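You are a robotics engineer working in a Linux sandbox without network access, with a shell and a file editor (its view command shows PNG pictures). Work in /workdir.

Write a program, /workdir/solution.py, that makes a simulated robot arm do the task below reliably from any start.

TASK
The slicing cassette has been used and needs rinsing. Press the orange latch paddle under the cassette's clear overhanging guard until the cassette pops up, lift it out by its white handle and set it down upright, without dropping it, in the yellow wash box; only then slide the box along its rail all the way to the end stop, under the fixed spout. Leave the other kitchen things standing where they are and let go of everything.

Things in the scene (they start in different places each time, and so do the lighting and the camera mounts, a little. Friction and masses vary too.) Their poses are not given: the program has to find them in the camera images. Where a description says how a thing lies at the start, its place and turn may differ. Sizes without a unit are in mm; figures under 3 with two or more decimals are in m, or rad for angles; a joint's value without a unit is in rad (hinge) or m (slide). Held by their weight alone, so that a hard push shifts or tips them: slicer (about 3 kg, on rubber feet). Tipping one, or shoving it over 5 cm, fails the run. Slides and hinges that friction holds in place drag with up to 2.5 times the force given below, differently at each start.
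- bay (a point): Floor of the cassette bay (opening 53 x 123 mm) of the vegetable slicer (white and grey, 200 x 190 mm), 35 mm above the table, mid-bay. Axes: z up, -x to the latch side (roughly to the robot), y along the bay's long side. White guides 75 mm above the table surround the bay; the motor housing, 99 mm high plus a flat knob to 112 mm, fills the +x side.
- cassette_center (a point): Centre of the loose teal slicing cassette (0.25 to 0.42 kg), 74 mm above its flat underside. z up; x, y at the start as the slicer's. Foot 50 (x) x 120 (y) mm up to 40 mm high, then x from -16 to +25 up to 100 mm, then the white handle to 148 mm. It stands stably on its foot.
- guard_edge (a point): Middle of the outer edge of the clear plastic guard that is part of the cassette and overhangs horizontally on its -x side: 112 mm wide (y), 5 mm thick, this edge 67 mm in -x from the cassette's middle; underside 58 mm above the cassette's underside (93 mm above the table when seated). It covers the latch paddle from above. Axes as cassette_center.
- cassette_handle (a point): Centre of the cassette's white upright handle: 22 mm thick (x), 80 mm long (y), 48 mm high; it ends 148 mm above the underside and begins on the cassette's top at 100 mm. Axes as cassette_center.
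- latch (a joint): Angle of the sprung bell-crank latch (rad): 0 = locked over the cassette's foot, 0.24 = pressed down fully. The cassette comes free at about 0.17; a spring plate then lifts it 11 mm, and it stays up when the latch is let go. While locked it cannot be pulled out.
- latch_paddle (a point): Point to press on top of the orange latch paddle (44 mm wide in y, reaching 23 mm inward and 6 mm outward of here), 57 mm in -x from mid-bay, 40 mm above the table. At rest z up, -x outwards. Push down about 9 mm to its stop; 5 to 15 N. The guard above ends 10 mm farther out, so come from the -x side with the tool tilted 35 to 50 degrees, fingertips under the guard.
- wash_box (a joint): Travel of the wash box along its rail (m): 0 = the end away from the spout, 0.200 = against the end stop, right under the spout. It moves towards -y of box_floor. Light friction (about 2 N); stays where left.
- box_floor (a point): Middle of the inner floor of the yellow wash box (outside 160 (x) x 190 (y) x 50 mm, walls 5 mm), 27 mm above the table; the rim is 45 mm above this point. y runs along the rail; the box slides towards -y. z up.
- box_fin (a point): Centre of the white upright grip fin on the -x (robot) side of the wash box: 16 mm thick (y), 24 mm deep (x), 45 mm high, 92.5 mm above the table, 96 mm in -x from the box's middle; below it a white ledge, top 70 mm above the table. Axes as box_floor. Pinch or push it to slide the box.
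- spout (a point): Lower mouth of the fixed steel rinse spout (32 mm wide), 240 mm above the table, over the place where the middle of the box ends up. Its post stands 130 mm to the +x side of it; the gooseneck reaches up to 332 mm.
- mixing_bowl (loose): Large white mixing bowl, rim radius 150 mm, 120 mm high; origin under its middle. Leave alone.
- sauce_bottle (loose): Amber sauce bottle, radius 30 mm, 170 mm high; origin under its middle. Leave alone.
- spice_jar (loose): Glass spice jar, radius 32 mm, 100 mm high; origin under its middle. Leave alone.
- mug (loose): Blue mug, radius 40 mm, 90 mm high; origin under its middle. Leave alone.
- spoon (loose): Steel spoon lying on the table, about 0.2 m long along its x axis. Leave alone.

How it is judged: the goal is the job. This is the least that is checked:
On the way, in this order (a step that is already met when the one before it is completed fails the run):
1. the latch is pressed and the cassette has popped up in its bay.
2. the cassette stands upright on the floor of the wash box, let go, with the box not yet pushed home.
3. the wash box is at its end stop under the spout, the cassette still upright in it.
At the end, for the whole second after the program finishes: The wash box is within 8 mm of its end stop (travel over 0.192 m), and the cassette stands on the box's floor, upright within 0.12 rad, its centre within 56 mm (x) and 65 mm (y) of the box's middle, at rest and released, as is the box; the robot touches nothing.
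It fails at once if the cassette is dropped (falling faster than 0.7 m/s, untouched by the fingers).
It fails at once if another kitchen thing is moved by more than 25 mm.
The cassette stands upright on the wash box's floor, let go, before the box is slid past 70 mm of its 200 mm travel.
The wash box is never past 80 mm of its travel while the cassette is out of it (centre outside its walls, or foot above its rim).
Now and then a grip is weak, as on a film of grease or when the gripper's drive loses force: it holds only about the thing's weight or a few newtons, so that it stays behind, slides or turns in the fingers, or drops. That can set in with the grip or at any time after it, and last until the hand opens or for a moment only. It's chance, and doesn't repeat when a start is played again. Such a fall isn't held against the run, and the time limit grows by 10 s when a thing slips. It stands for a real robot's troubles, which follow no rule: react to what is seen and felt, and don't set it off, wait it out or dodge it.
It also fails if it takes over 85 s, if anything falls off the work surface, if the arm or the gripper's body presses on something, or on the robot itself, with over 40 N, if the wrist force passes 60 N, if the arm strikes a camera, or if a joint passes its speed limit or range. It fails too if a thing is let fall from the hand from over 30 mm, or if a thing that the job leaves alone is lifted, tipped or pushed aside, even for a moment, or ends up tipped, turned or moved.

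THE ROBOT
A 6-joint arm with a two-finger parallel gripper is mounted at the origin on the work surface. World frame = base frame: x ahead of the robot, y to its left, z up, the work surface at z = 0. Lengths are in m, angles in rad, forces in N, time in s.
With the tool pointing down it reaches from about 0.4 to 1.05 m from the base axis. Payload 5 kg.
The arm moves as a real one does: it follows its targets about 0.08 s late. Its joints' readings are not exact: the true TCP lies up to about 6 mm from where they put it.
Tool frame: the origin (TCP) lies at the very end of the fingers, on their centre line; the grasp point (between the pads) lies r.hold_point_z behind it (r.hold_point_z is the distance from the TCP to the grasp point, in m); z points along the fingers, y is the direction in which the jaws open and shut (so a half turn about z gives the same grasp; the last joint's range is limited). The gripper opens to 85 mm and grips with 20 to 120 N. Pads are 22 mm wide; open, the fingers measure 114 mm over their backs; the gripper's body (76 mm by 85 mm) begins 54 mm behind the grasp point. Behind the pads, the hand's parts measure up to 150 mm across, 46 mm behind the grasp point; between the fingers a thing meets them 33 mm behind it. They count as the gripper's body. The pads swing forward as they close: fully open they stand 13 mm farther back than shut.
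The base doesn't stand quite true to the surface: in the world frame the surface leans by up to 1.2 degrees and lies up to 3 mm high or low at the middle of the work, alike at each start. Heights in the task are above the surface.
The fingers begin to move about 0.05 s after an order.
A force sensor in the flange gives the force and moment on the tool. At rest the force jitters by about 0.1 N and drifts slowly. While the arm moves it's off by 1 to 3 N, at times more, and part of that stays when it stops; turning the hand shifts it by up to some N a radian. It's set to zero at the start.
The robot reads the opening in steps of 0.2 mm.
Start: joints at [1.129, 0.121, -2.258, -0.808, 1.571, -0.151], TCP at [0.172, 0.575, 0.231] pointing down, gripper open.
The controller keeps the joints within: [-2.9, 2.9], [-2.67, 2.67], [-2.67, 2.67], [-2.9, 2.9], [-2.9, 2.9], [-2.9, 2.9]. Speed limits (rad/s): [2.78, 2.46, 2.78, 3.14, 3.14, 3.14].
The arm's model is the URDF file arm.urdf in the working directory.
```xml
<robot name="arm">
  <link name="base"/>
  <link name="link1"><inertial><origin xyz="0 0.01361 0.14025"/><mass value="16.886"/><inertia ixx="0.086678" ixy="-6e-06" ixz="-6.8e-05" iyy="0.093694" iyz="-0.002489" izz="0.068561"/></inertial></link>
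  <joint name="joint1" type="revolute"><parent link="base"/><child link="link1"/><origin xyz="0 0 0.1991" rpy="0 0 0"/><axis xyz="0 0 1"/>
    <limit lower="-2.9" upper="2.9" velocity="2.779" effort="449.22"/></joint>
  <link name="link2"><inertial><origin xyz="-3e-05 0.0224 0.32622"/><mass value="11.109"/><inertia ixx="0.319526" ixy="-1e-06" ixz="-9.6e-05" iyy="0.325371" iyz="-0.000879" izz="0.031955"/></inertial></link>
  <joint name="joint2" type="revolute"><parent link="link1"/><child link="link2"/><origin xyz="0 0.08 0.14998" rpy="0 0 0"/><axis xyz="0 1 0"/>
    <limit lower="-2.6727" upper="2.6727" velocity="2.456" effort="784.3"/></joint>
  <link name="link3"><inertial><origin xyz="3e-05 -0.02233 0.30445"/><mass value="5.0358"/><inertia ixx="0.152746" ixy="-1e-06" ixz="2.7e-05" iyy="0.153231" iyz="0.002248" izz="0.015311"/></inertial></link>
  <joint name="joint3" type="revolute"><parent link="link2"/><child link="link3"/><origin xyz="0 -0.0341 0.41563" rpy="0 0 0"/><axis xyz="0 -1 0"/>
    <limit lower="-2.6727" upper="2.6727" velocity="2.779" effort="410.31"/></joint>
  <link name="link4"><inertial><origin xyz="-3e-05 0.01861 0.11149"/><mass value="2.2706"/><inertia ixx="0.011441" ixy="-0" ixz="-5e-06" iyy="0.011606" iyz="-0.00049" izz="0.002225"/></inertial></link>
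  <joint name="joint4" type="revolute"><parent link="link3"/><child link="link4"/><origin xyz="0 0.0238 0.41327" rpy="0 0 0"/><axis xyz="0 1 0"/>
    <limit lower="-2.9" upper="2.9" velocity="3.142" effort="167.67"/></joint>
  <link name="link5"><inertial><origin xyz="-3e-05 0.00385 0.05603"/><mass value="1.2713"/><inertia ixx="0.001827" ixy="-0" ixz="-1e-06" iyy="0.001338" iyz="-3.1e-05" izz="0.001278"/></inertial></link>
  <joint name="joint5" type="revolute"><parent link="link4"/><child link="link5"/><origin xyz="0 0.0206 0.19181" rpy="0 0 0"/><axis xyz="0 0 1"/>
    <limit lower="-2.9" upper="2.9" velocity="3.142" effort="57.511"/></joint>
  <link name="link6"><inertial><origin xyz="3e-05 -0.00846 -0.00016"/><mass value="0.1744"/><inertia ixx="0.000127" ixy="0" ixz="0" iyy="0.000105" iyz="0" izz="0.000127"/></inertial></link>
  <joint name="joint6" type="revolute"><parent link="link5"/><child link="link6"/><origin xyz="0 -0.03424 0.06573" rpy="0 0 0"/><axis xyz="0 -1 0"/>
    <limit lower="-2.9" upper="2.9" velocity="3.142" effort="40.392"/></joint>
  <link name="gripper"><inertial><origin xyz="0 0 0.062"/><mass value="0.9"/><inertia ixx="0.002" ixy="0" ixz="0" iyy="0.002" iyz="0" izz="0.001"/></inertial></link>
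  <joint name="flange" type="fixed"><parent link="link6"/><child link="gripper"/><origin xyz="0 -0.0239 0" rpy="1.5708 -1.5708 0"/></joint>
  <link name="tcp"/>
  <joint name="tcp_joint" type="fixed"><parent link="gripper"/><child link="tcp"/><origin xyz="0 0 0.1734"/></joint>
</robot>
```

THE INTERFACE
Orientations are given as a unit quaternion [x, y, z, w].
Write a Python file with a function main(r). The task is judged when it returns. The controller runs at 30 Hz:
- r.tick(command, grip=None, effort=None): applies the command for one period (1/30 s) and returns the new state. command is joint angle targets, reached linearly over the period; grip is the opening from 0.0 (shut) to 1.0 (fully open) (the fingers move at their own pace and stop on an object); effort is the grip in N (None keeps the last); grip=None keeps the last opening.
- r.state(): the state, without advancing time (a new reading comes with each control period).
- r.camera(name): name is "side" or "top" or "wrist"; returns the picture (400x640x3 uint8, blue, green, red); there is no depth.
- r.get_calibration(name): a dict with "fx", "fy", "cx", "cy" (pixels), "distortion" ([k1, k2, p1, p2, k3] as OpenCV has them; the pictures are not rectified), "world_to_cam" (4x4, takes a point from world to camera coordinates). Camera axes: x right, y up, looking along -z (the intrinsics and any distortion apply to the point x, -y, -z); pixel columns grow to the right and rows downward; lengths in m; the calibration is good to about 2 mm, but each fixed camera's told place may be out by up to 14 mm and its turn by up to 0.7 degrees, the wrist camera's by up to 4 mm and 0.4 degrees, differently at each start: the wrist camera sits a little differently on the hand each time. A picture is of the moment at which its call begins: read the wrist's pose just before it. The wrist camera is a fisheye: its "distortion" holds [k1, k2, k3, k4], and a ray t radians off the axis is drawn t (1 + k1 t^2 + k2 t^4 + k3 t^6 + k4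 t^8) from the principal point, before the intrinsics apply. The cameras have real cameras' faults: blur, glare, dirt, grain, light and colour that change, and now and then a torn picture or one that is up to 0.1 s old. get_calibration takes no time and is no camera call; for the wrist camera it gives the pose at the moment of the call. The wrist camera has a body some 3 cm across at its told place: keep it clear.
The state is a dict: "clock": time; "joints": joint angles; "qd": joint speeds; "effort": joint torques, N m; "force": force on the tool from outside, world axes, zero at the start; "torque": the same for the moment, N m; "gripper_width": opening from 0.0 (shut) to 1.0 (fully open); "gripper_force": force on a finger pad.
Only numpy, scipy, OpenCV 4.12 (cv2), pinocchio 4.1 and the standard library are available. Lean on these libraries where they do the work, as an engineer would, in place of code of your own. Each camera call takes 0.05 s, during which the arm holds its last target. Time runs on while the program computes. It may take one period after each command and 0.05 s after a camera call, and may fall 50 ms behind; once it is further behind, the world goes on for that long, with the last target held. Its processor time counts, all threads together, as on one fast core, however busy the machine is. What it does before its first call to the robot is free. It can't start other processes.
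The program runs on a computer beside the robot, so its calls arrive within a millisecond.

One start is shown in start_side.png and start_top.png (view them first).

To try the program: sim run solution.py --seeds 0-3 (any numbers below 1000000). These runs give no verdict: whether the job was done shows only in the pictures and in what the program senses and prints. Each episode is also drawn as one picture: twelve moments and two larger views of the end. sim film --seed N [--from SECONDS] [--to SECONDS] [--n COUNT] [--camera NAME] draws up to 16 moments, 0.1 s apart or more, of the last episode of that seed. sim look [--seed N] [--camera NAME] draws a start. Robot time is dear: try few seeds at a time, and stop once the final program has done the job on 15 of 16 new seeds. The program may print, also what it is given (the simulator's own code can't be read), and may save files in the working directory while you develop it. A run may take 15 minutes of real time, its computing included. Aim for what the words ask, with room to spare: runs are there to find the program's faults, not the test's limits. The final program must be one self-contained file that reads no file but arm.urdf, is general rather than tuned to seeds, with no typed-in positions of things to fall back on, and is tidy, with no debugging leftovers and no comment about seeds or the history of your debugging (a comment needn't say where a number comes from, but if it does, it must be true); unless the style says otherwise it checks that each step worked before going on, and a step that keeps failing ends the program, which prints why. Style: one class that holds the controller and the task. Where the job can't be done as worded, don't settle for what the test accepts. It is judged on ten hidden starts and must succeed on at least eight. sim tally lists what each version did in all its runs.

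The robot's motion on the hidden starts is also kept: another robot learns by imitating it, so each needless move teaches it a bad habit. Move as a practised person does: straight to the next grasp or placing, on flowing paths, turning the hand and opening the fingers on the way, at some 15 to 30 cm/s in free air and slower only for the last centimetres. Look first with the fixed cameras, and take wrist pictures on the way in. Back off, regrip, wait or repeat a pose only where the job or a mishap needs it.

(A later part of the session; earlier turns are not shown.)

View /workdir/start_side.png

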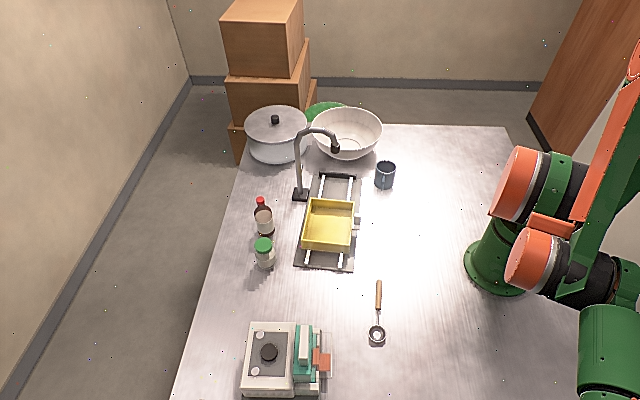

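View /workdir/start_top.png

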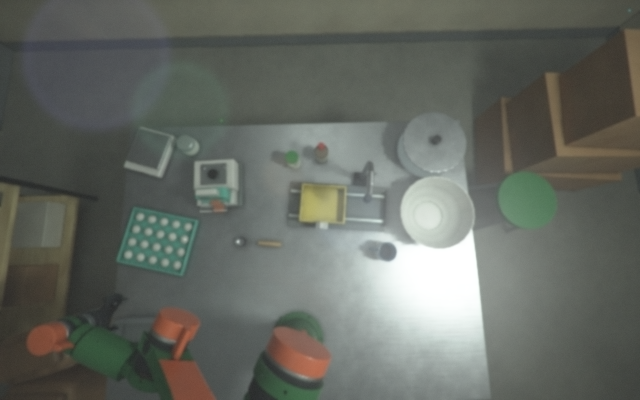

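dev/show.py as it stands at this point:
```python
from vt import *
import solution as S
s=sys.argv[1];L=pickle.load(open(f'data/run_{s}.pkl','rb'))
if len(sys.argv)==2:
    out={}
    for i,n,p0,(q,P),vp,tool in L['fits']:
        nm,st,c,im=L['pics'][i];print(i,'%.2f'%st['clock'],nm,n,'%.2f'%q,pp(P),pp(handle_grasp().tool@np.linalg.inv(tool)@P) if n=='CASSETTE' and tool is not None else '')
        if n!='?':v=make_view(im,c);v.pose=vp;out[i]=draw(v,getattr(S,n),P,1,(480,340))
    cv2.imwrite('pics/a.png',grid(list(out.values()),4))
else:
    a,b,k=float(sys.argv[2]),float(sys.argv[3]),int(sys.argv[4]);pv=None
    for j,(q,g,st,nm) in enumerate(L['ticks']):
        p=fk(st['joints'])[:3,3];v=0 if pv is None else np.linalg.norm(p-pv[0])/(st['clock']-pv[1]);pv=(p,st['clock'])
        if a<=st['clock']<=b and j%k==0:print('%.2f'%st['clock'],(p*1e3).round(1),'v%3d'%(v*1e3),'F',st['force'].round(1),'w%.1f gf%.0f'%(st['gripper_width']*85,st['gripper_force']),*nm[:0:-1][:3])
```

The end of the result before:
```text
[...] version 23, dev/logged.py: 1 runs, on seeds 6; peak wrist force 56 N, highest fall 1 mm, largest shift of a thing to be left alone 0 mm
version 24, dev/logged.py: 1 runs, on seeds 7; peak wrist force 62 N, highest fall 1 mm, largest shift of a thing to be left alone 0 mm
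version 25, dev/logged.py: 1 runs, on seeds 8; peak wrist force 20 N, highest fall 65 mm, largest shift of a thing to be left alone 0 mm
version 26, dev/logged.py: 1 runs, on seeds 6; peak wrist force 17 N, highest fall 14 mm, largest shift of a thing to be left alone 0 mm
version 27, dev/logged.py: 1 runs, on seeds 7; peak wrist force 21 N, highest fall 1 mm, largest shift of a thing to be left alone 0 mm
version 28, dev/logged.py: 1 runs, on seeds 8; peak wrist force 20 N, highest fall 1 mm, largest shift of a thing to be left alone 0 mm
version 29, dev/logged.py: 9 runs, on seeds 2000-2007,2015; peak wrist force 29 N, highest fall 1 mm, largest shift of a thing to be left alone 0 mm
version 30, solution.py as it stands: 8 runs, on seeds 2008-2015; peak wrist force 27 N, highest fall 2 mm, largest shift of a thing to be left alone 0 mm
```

```bash
cd /workdir; sed -n 314,570p solution.py
```

```bash
cd /workdir; sed -n 570,815p solution.py; cat dev/hook.py; python3 dev/show.py 2015
```

View /workdir/pics/part_1_2010.png

```text

def fit(view, model, pose, spread, occluders=(), reaches=(8, 4, 2)):
    """Refine a pose on the picture's edges; gives (share of the edges that agree, pose).

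    spread says how far the pose may be out: along the model's x, y, z and about them.
    """
    pivot = apply(pose, model.points.mean(0))

    def moved(change):
        turn = np.eye(4)
        turn[:3, :3] = pin.exp3(change[3:])
        return shifted(turn @ shifted(pose, -pivot), pivot + change[:3])

    change = np.zeros(6)
    axes = np.kron(np.eye(2), pose[:3, :3])
    prior = axes @ np.diag(4 / np.square(spread)) @ axes.T
    for reach in reaches:
        edges = find_edges(view, model, moved(change), reach, occluders)
        if edges is None:
            return 0., pose
        points, normals, found, weights = edges
        world = apply(moved(change), points)
        pixels = project(view, world)
        slopes = np.stack([((project(view, world + 1e-4 * axis) - pixels) * normals).sum(1) / 1e-4
                           for axis in np.eye(3)], 1)
        jacobian = np.c_[slopes, np.cross(world - pivot - change[:3], slopes)]
        error = ((found - pixels) * normals).sum(1)
        for scale in np.geomspace(reach, reach / 4, 6):
            weighted = jacobian.T * (weights / (1 + (error / scale) ** 2))
            step = np.linalg.solve(weighted @ jacobian + prior, weighted @ error - prior @ change)
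            change += step
            error -= jacobian @ step
    return np.mean((np.abs(error) < 1.3) & (weights > .2)), moved(change)


def rail_travel(view, box, stop_in_sight):
    """How far the box is along its rail, from where the two bars end behind it and at the end stop."""
    travels = np.arange(-.005, .06, .001)

    def step(xs, y):
        grid = np.stack(np.meshgrid(xs, y + travels, .022), -1).reshape(-1, 3)
        bright = [sample(view.features, project(view, apply(box, grid + (0, dy, 0)))[None])[0, :, 0]
                  for dy in (-.004, -.0015, .0015, .004)]
        return (bright[2] + bright[3] - bright[0] - bright[1]).reshape(len(travels), -1).mean(1)

    score = 0
    for x in (-.055, .055):
        bar, beside = x + np.array([-.003, 0, .003]), x + np.array([-.024, -.014, .014, .024])
        score += np.abs(step(bar, RAIL_END) - step(beside, RAIL_END))
        if stop_in_sight:
            score += step(bar, RAIL_STOP)
    return travels[score.argmax()]


def find_bystanders(view, slicer):
    """The bottle and the jar, as (model, pose) pairs."""
    found = []
    for model, colour in ((BOTTLE, RED), (JAR, GREEN)):
        spots = colour_spots(view, (colour,), model.high[:, 2].max() - .01, 8)
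        spots = [spot for spot in spots if np.linalg.norm(spot[:2] - slicer[:2, 3]) > .15]
        found.append((model, best_of(match(view, model, frame((*spot[:2], 0)), .03, 16, 3) for spot in spots)[1]))
    return found


def find_cassette(view, near, orientations, occluders):
    """Best (score, pose) of the cassette around a place, starting from the given orientations."""
    spots = [spot for spot in colour_spots(view, (TEAL,), .08, 12) if np.linalg.norm((spot - near)[:2]) < .22]
    compare = partial(match, view, CASSETTE, cells=14, border=5, trust=(.4, 1, .1))
    middle = frame((0, 0, -.05))
    guesses = [compare(shifted(turn @ middle, spot), .055) for spot in spots[:1] for turn in orientations]
    found = [(0., None)]
    for _, pose in sorted(guesses, key=itemgetter(0))[-20:]:
        for reaches in ((20, 14, 10), (8, 4, 2)):
            share, pose = fit(view, CASSETTE, pose, (.04, .04, .04, .4, .4, .4), occluders, reaches)
        if -.02 < apply(pose, CASSETTE.points)[:, 2].min() < .12:
            found.append((share * compare(pose, .002)[0], pose))
    return best_of(found)


# -------------------------------------------------------------------------------- planning

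SHOULDER_HEIGHT, SIDE_OFFSET, WRIST_LINK, WRIST_TO_TCP = .349, .0903, .2575, .2315
FULL_GAP, HANDLE_GAP = .085, .046
CARRY_HEIGHT = .245                              # of the fingertips: the foot clears the motor housing
PLACE = frame((.020, 0, BOX_FLOOR))              # in the box's frame: keeps the guard away from the fin


def hand(position, tilt=0., lean=0., spin=0.):
    """Tool pose that points down, tilted towards +x, leant towards +y and spun; angles in degrees.

    Unspun, the camera is on the +x side and the jaws shut along y; spun by 90, it is on the +y side.
    """
    return frame(position, "yxz", np.radians([-tilt, 180 + lean, -spin]))


def backed_off(pose, distance):
    return shifted(pose, -distance * pose[:3, 2])


def difference(start, goal):
    """Shift and rotation vector, in world axes, from one pose to another."""
    return np.r_[goal[:3, 3] - start[:3, 3], pin.log3(goal[:3, :3] @ start[:3, :3].T)]


def curve(poses):
    """Bezier curve with the given control poses, as a function of 0..1.

    Turns are counted from the hand's middle position, so that it never turns through its limit.
    """
    middle = np.diag([1., -1, -1, 1])
    controls = np.array([difference(middle, pose) for pose in poses])
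    k = np.arange(len(poses))
    binomials = comb(k[-1], k)

    def pose_at(u):
        change = binomials * u ** k * (1 - u) ** k[::-1] @ controls
        pose = shifted(middle, change[:3])
        pose[:3, :3] = pin.exp3(change[3:]) @ pose[:3, :3]
        return pose
    return pose_at


def arm_room(pose, obstacle=None):
    """Least room (m) the arm has in a tool pose.

    That is of joint 4's housing to the table and the column, of the elbow to being folded or
    straight, of the wrist joints to their limits (at 0.2 m a radian), and of the wrist to a point.
    """
    wrist, pointing = backed_off(pose, WRIST_TO_TCP)[:3, 3], pose[:3, 2]
    reach = np.sqrt(max(wrist[0] ** 2 + wrist[1] ** 2 - SIDE_OFFSET ** 2, 0))
    heading = np.arctan2(wrist[1], wrist[0]) - np.arctan2(SIDE_OFFSET, reach)
    outward = np.array([np.cos(heading), np.sin(heading), 0])
    pitch = np.arctan2(pointing @ outward, -pointing[2])
    link = np.cos(pitch) * outward + np.sin(pitch) * UP
    radius, height = reach - WRIST_LINK * np.cos(pitch), wrist[2] - WRIST_LINK * np.sin(pitch)
    span = np.hypot(radius, height - SHOULDER_HEIGHT)
    roll = np.arcsin(np.clip(pointing[1] * outward[0] - pointing[0] * outward[1], -1, 1))
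    spin = np.arccos(np.clip(link @ pose[:3, 0], -1, 1))
    room = min(height - .07, radius - .135, span - .194, .82 - span, .2 * (1.32 - abs(roll)), .2 * (2.9 - spin))
    if obstacle is not None:
        spine = wrist + np.r_[np.outer((-.08, -.04, 0, .04, .08), pointing), np.outer((-.06, -.12, -.18), link)]
        room = min(room, np.linalg.norm(spine - obstacle, axis=1).min() - .05)
    return room


def press_poses(slicer, tilt, lean, tuck):
    """Key poses of the press: the shut fingertips go under the guard onto the paddle's outer edge.

    tuck holds the tilt back on the way in and out, which keeps the elbow from folding up.
    """
    side = -np.sin(np.radians(lean))
    tip_offset = apply(hand((0, 0, 0), tilt), (-.002, 0, -.0075 * abs(side)))
    touch = shifted(hand((-.063, .011 * side, .040), tilt, lean), tip_offset)
    poses = dict(
        sweep=hand((-.10 + .001 * tuck, .16, .22), -1.3 * tuck, .8 * lean),
        far=hand((-.122, .03 + .07 * side, .115), .6 * tilt - tuck, lean),
        near=hand((-.096, .035 * side, .070), tilt - .3 * tuck, lean),
        ready=shifted(touch, (-.013, 0, .010)),
        touch=shifted(touch, (0, 0, .001)),
        bottom=shifted(touch, (0, 0, -.014)),
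        out=hand((-.108, .035 * side, .080), .8 * tilt - .5 * tuck, lean),
        clear=hand((-.100, .035 * side, .150), .25 * tilt - .6 * tuck, (.8 + .01 * tuck) * lean, 25),
        rise=hand((-.085, 0, .225), -.3 * tuck, .5 * lean, 65),
        over=hand((0, 0, .250), 0, 0, 90))
    return SimpleNamespace(**{name: slicer @ pose for name, pose in poses.items()})


def choose_press(slicer, box, start, leans=range(-55, 56, 5), doubt=.015):
    """Plainest tilt, sideways lean and tuck of the hand that leave the arm room on the whole way.

    Tilting without a lean would put joint 4 on the table. The slicer may be out by doubt.
    """
    def oddness(angles):
        tilt, lean, tuck = angles
        return abs(lean + 8) + tuck + {30: 70, 35: 10, 40: 0}[tilt] + 30 * (abs(lean) > 50)

    def stations(poses):
        yield from (shifted(poses.bottom, (0, y, 0)) for y in (-doubt, doubt))
        yield from (poses.near, poses.far, poses.clear)
        for way in ([start, poses.sweep, poses.far], [poses.ready, poses.out, poses.clear],
                    [poses.clear, poses.rise, poses.over]):
            yield from map(curve(way), (.2, .45, .65, .85))

    fin_top = apply(box, (-.096, 0, .115))
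    best, least = None, np.inf
    for angles in sorted(product((30, 35, 40), leans, (0, 10, 20, 30)), key=oddness):
        cost = oddness(angles)
        if cost >= least:
            break
        for pose in stations(press_poses(slicer, *angles)):
            cost = max(cost, oddness(angles) + 4000 * (.022 - arm_room(pose, fin_top)))
            if cost >= least:
                break
        else:
            best, least = angles, cost
    return best


def push_pose(box, edge, lean, pushed, rise=0.):
    """Tool pose in which the side of the shut fingers has pushed an edge of the box on by a length.

    The fingers draw up over the edge as they go, or their pads would wedge on it.
    """
    overlap = .023 - .06 * max(pushed, 0)
    return box @ hand(np.add(edge, (0, -pushed, rise)), 0, lean, 90) @ frame((.011, 0, overlap))


def choose_push(box):
    """How to push the box, as push_pose(pushed, rise): by its fin, with the least lean along the rail.

    Where the fin passes too near the arm's base for that, the box is pushed by its rear wall.
    """
    for lean in range(0, 36, 5):
        pushing = partial(push_pose, box, (-.097, .008, .115), lean)
        if all(arm_room(pushing(pushed, rise)) > .02 for pushed in (-.02, .05, .12, .19) for rise in (0, .05)):
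            return pushing
    return partial(push_pose, box, (0, .095, .072), 0)


def handle_grasp(gap=HANDLE_GAP, angle=0., flip=0.):
    """A way to hold the handle, across its thickness or its length, turned about the jaws' axis."""
    if gap == HANDLE_GAP:
        tool = backed_off(hand((0, 0, .127), 0, angle, 90 + flip), -.019 + .00035 * abs(angle))
    else:
        tool = backed_off(hand((0, 0, .130), angle, 0, flip), -.027)
    return SimpleNamespace(tool=tool, gap=gap, width=.022 if gap == HANDLE_GAP else .079,
                           plain=gap == HANDLE_GAP and angle == 0 and flip == 0)


def lookout(place):
    """Tool pose that looks down on a place (x, y), from no nearer the base than the elbow allows."""
    return hand((*np.multiply(place, max(1, .5 / np.linalg.norm(place))), .28), spin=90)


def clearance(points, obstacles):
    """Least distance from world points to (model, pose) pairs."""
    least = np.inf
    for model, pose in obstacles:
        local = apply(np.linalg.inv(pose), points)
        outside = np.maximum(np.maximum(model.low[:, None] - local, local - model.high[:, None]), 0)
        least = min(least, np.linalg.norm(outside, axis=2).min())
    return least


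def choose_regrasp(start, cassette, box, fixtures, bystanders):
    """Most upright (grasp, place in the box) that takes the cassette from any pose, or None."""
    afterwards = lookout(box[:2, 3])
    points = {gap: hand_points(gap) for gap in (HANDLE_GAP, FULL_GAP)}
    places = (PLACE, frame((0, 0, BOX_FLOOR), "z", np.pi), frame((.005, .02, BOX_FLOOR), "z", np.pi / 2),
              frame((.005, .01, BOX_FLOOR), "z", -np.pi / 2))
    options = []
    for gap, angle, flip in product(points, range(-75, 76, 15), (0, 180)):
        grasp = handle_grasp(gap, angle, flip)
        slant = np.degrees(np.arccos(np.clip(-(cassette @ grasp.tool)[2, 2], -1, 1)))
        if slant < 75:
            cost = np.hypot(slant, angle) + 50 * (gap == FULL_GAP) + flip / 90
            options += [(cost + 5 * rank ** 1.5, grasp, place) for rank, place in enumerate(places)]
```

```text
            options += [(cost + 5 * rank ** 1.5, grasp, place) for rank, place in enumerate(places)]
    for _, grasp, place in sorted(options, key=itemgetter(0)):
        take, put = cassette @ grasp.tool, box @ place @ grasp.tool
        over_take, over_put = (shifted(pose, (0, 0, CARRY_HEIGHT - pose[2, 3])) for pose in (take, put))
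        close = [backed_off(pose, back) for pose in (take, put) for back in (0, .03, .06)]
        ways = [curve(ends)(u) for ends in ((start, close[2]), (over_take, over_put), (over_put, afterwards))
                for u in np.linspace(0, 1, 8)]
        hand_at = [apply(pose, points[grasp.gap]) for pose in close + ways[1:16]]
        if (all(arm_room(pose) > .012 for pose in close + ways)
                and hand_at[0][:, 2].min() > box[2, 3] + .004
                and clearance(hand_at[0], [(CASSETTE_BULK, cassette)]) > .002
                and all(clearance(at, fixtures) > .003 and clearance(at, bystanders) > .02 for at in hand_at)):
            return grasp, place
    return None


# ------------------------------------------------------------------------------------- job

STEP = 1 / 60                                    # set-point interval: 2 to a tick, 3 to a picture
FAST, TURN_RATE = .28, 1.5                       # m/s and rad/s of the tool in free air
JOINT_RANGE = np.array([2.9, 2.67, 2.67, 2.9, 2.9, 2.9]) - .01
JOINT_SPEED = .5 * np.array([2.78, 2.46, 2.78, 3.14, 3.14, 3.14])
# Weights of the set-points' moving average, joint by joint. The second term feeds acceleration
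# forward, against the sway of the three heavy joints.
WINDOW = np.hanning(30) / np.hanning(30).sum()
SMOOTHING = WINDOW[:, None] + np.outer(np.diff(np.pad(WINDOW, 1), 2) / STEP ** 2, [.002, .0042, .0017, 0, 0, 0])

# How far a pose may be out before a fit: x, y, z and the turns about them.
ON_TABLE = (.03, .03, .002, .005, .005, .3)
NEARBY = (.02, .02, .008, .008, .008, .1)
LOOSE = (.02, .02, .02, .1, .1, .1)
SLIDING = (.001, .001, .02, .02, .005, .008)
FIRM = (.001, .001, .001, .005, .005, .008)


class RinseJob:
    """The arm's controller and the steps of the task."""

    def __init__(self, robot):
        self.robot = robot
        self.arm = pin.buildModelFromUrdf("arm.urdf")
        self.arm_data = self.arm.createData()
        self.tcp = self.arm.getFrameId("tcp")
        self.state = robot.state()
        self.gap, self.effort = FULL_GAP, 60
        self.mount_error = np.zeros(3)
        self.slicer = self.box = self.cassette = None    # poses in the world
        self.held = None                                 # the cassette's pose in the hand
        self.travel = None                               # of the box along its rail
        self.overview = None                             # the fixed camera's picture of the start
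        self.grasp, self.place = handle_grasp(), PLACE
        self.halt()

    # ---- motion: set-points pass through a moving average, so one move flows into the next

    def forward(self, joints):
        pin.framesForwardKinematics(self.arm, self.arm_data, np.asarray(joints))
        return self.arm_data.oMf[self.tcp].homogeneous

    def inverse(self, pose, joints):
        for _ in range(4):
            error = difference(self.forward(joints), pose)
            jacobian = pin.computeFrameJacobian(self.arm, self.arm_data, joints, self.tcp, pin.LOCAL_WORLD_ALIGNED)
            joints = joints + np.linalg.solve(jacobian.T @ jacobian + 1e-5 * np.eye(6), jacobian.T @ error)
        return joints

    @property
    def pose(self):
        return self.forward(self.state["joints"])

    @property
    def aim(self):
        return self.forward(self.set_points[-1])

    @property
    def width(self):
        return FULL_GAP * self.state["gripper_width"]

    def halt(self):
        """Stop a slow move at once."""
        self.set_points = deque([np.array(self.state["joints"])] * len(SMOOTHING), len(SMOOTHING))
        self.due = 2

    def brake(self):
        """Cut a fast move short softly, by taking back the newest third of its set-points."""
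        kept = 2 * len(self.set_points) // 3
        for index in range(kept + 1, len(self.set_points)):
            self.set_points[index] = self.set_points[kept]

    def step(self, joints=None):
        """Add a set-point (by default the last again), and command the arm when a tick is due."""
        self.set_points.append(self.set_points[-1] if joints is None else joints)
        self.due -= 1
        if self.due == 0:
            self.due = 2
            self.command(self.set_points)

    def command(self, set_points):
        self.state = self.robot.tick((SMOOTHING * set_points).sum(0), self.gap / FULL_GAP, self.effort)

    def move(self, *poses, speed=FAST, until=None):
        """Curve past the first poses to the last without stopping there; True if until cut it short."""
        path = curve([self.aim, *poses])
        knots, steps = [self.set_points[-1]], [0.]
        for before, pose in pairwise(map(path, np.linspace(0, 1, 25))):
            knots.append(self.inverse(pose, knots[-1]))
            change, turn = difference(before, pose), np.abs(knots[-1] - knots[-2])
            if (np.abs(knots[-1]) > JOINT_RANGE).any() or turn.max() > .7:
                raise RuntimeError("the next move would leave the arm's reach")
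            time = max(np.linalg.norm(change[:3]) / speed, np.linalg.norm(change[3:]) / TURN_RATE,
                       (turn / JOINT_SPEED).max(), 1e-9)
            steps.append(steps[-1] + time / STEP)
        moments = np.linspace(0, steps[-1], max(round(steps[-1]), 1) + 1)[1:]
        for joints in make_interp_spline(steps, knots, k=1)(moments):
            self.step(joints)
            if until and until():
                return True
        return False

    def coast(self, time=.5, until=None):
        """Let the arm run on towards its aim; True if until cut it short."""
        for _ in range(round(time / STEP)):
            self.step()
            if until and until():
                return True
        return False

    def feels(self, direction, force):
        """Test for a push along direction that has grown by force from now."""
        before = np.array(self.state["force"])
        return lambda: (self.state["force"] - before) @ direction > force

    def advance(self, legs, until):
        """Move through (pose, speed) legs and halt as soon as until holds; tells whether it did."""
        met = any(self.move(pose, speed=speed, until=until) for pose, speed in legs) or self.coast(until=until)
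        if met:
            self.halt()
        return met

    def grip(self, effort):
        """Shut the fingers until they stop."""
        self.gap, self.effort = 0., effort
        self.coast(.15)
        for _ in range(20):
            before = self.width
            self.coast(.067)
            if before - self.width < .0005:
                return

    def release(self, gap):
        self.gap = gap
        free = min(self.width + .006, gap - .002)
        if not self.coast(1., until=lambda: self.width > free):
            raise RuntimeError("the fingers do not open")

    # ---- looking

    def view(self, name):
        calibration = self.robot.get_calibration(name)
        return make_view(self.robot.camera(name), calibration)

    def wrist_view(self):
        """A wrist picture, with the tool's pose and the hand's outline at that moment.

        The arm holds its target during a picture, so it is first given the one for half-way through.
        """
        points = np.array(self.set_points)
        ahead = points[-1] + np.outer(np.arange(1, self.due + 3), points[-1] - points[-2])
        points = np.r_[points, ahead][-len(SMOOTHING) - 1:]
        self.command((points[1:] + points[:-1]) / 2)
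        self.due += 5
        view = self.view("wrist")
        view.tool = self.pose
        view.pose = shifted(view.pose, -view.tool[:3, :3] @ self.mount_error)
        view.hand = [(hand_outline(self.width), view.tool)]
        return view

    def calibrate_wrist(self):
        """Correct the wrist camera's told place by where it sees the open pads, if it sees them well."""
        for _ in range(3):
            view = self.wrist_view()
            share, seen = fit(view, OPEN_PADS, view.tool, [.004] * 3 + [1e-5] * 3, reaches=(14, 8, 4, 2))
            error = (np.linalg.inv(view.tool) @ seen)[:3, 3]
            if share > .3 and np.linalg.norm(error) < .008:
                self.mount_error = error
                return

    def survey(self):
        """Find the slicer and the wash box with the fixed cameras."""
        def find(view, model, colours, height):
            score, pose = best_of(match(view, model, frame((*spot[:2], 0), "z", yaw), .06)
                                  for spot in colour_spots(view, colours, height, len(colours) + 1)
                                  for yaw in np.radians([-36, -18, 0, 18, 36]))
            share, pose = fit(view, model, pose, ON_TABLE, reaches=(6, 4, 3, 2))
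            return pose if score > .5 and share > .3 else None

        for name in ("side", "top") * 3:
            view = self.view(name)
            self.slicer = find(view, SLICER_LOCKED, (TEAL, ORANGE), .1)
            self.box = find(view, BOX, (YELLOW,), .04)
            if self.slicer is not None and self.box is not None:
                self.travel = rail_travel(view, self.box, stop_in_sight=True)
                self.overview = view
                return
        raise RuntimeError("the fixed cameras do not show the slicer and the wash box")

    def sight(self, model, pose, occluders=(), reach=0.):
        """Pose of a thing on the table from a new wrist picture, or None if the picture doesn't fit."""
        view = self.wrist_view()
        if reach:
            pose = match(view, model, pose, reach)[1]
        share, seen = fit(view, model, pose, NEARBY, view.hand + list(occluders), (12, 6, 3, 2))
        return seen if share > .4 else None

    def confirm(self, model, pose, occluders=(), tolerance=.0025):
        """Look until two sightings in a row agree, since a picture can be stale or torn."""
        for attempt in range(8):
            seen = self.sight(model, pose, occluders, reach=.025 * (attempt > 1))
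            if seen is not None:
                if np.linalg.norm(seen[:3, 3] - pose[:3, 3]) < tolerance:
                    return seen
                pose = seen
            self.coast(.15)
        raise RuntimeError("the wrist pictures do not agree on where the next thing is")

    def check_box(self):
        """Refine the box's pose from above; in any but the plain grasp the cassette would hide it."""
        if self.grasp.plain:
            self.box = self.confirm(BOX, self.box, [(CASSETTE, self.pose @ self.held)], tolerance=.012)

    def in_bay(self, rise=POP_UP):
        return self.slicer @ frame((0, 0, BAY_FLOOR + rise))

    def has_popped_up(self):
        """Whether the raised cassette fits the wrist picture better than the locked one."""
        for _ in range(5):
            view = self.wrist_view()
            hidden = view.hand + [(CASSETTE, self.in_bay(POP_UP / 2))]
            slicer = fit(view, SLICER, self.slicer, NEARBY, hidden, (12, 6, 3))[1]
            locked, popped = (fit(view, model, slicer, NEARBY, view.hand, (4, 2))[0]
                              for model in (SLICER_LOCKED, SLICER_POPPED))
            if max(locked, popped) > .42 and abs(popped - locked) > .08:
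                return popped > locked
            self.coast(.15)
        raise RuntimeError("cannot see whether the cassette has popped up")



# ---- development logging
import pickle as _pk, sys as _sys
_L=dict(ticks=[],pics=[],fits=[])
class _R:
    def __init__(s,r): s.r=r;s.c={};s.t=0
    def state(s): return s.r.state()
    def get_calibration(s,n): s.c[n]=s.r.get_calibration(n);return s.c[n]
    def camera(s,n):
        st=s.r.state();im=s.r.camera(n);_L['pics'].append((n,st,s.c[n],im));return im
    def tick(s,q,g=None,e=None):
        g,e=_inject(s,g,e)
        st=s.r.tick(q,g,e);f=_sys._getframe(1);names=[]
        while f and f.f_code.co_name!='run': names.append(f.f_code.co_name+':%d'%f.f_lineno);f=f.f_back
        _L['ticks'].append((np.array(q),g,st,names[1:]));return st
def _inject(s,g,e): return g,e
_fit=fit
def fit(view,model,pose,*a,**k):
    o=_fit(view,model,pose,*a,**k)
    _L['fits'].append((len(_L['pics'])-1,([n for n,v in globals().items() if v is model]+['?'])[0],pose,o,view.pose,getattr(view,'tool',None)));return o
def main(r):
    import traceback
    try: RinseJob(_R(r)).run()
    finally: _pk.dump(_L,open('data/run_%s.pkl'%_TAG,'wb'))
0 0.00 side SLICER_LOCKED 0.84 [617.  365.5  -0.8  -0.   -0.   28. ] 
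0 0.00 side BOX 0.89 [ 538.  -126.3   -0.6    0.     0.     4.3] 
1 0.08 wrist OPEN_PADS 0.48 [169.5 573.3 233.4 180.   -0.  -73.3] 
2 1.77 wrist SLICER_LOCKED 0.74 [611.5 350.2  -6.2   0.2   0.1  27. ] 
3 2.22 wrist SLICER_LOCKED 0.78 [611.9 349.7  -6.1  -0.1   0.   26.8] 
4 2.47 wrist SLICER_LOCKED 0.87 [611.5 349.7  -6.8  -0.3   0.1  27. ] 
5 4.95 wrist SLICER 0.77 [612.  349.1  -5.   -0.3  -0.1  27.1] 
5 4.95 wrist SLICER_LOCKED 0.46 [612.9 349.8  -7.8  -0.6   0.3  27.1] 
5 4.95 wrist SLICER_POPPED 0.70 [612.4 349.5  -6.8  -0.8   0.4  27. ] 
6 5.93 wrist SLICER_POPPED 0.79 [610.9 350.1  -6.8  -0.6   0.5  26.6] 
7 7.18 wrist CASSETTE 0.62 [611.5 350.9  53.8  -0.7   0.5  26.6] [ 0.4  0.   0.  -0.   0.  -0. ]
7 7.18 wrist CASSETTE 0.54 [611.8 350.3  54.1  -1.1   0.3  26.6] [ 0.4 -0.6  0.3 -0.5  0.  -0. ]
7 7.18 wrist CASSETTE 0.43 [611.7 350.7  43.5  -0.5   0.6  26.7] [  0.6  -0.2 -10.3   0.2   0.    0. ]
7 7.18 wrist CASSETTE 0.45 [611.8 350.8  42.7  -0.4   0.6  26.7] [  0.8  -0.1 -11.1   0.2   0.    0. ]
8 9.27 wrist BOX 0.59 [ 523.3 -149.3   -3.7    0.     0.     5.2] 
9 9.42 wrist BOX 0.41 [ 536.3 -145.4   -3.5    0.     0.1    4.7] 
10 9.57 wrist BOX 0.09 [ 498.8 -148.7   -4.     0.     0.     3.5] 
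11 9.72 wrist BOX 0.39 [ 522.9 -125.3   -3.3    0.     0.1    3.8] 
12 9.87 wrist BOX 0.41 [ 522.8 -125.1   -3.3    0.     0.1    3.9] 
13 10.02 wrist BOX 0.16 [ 486.1 -149.7   -3.5    0.     0.     3. ] 
14 10.17 wrist BOX 0.13 [ 486.7 -149.5   -3.5    0.     0.1    3.1] 
15 10.32 wrist BOX 0.10 [ 486.6 -149.4   -2.9    0.     0.1    3.2]
```

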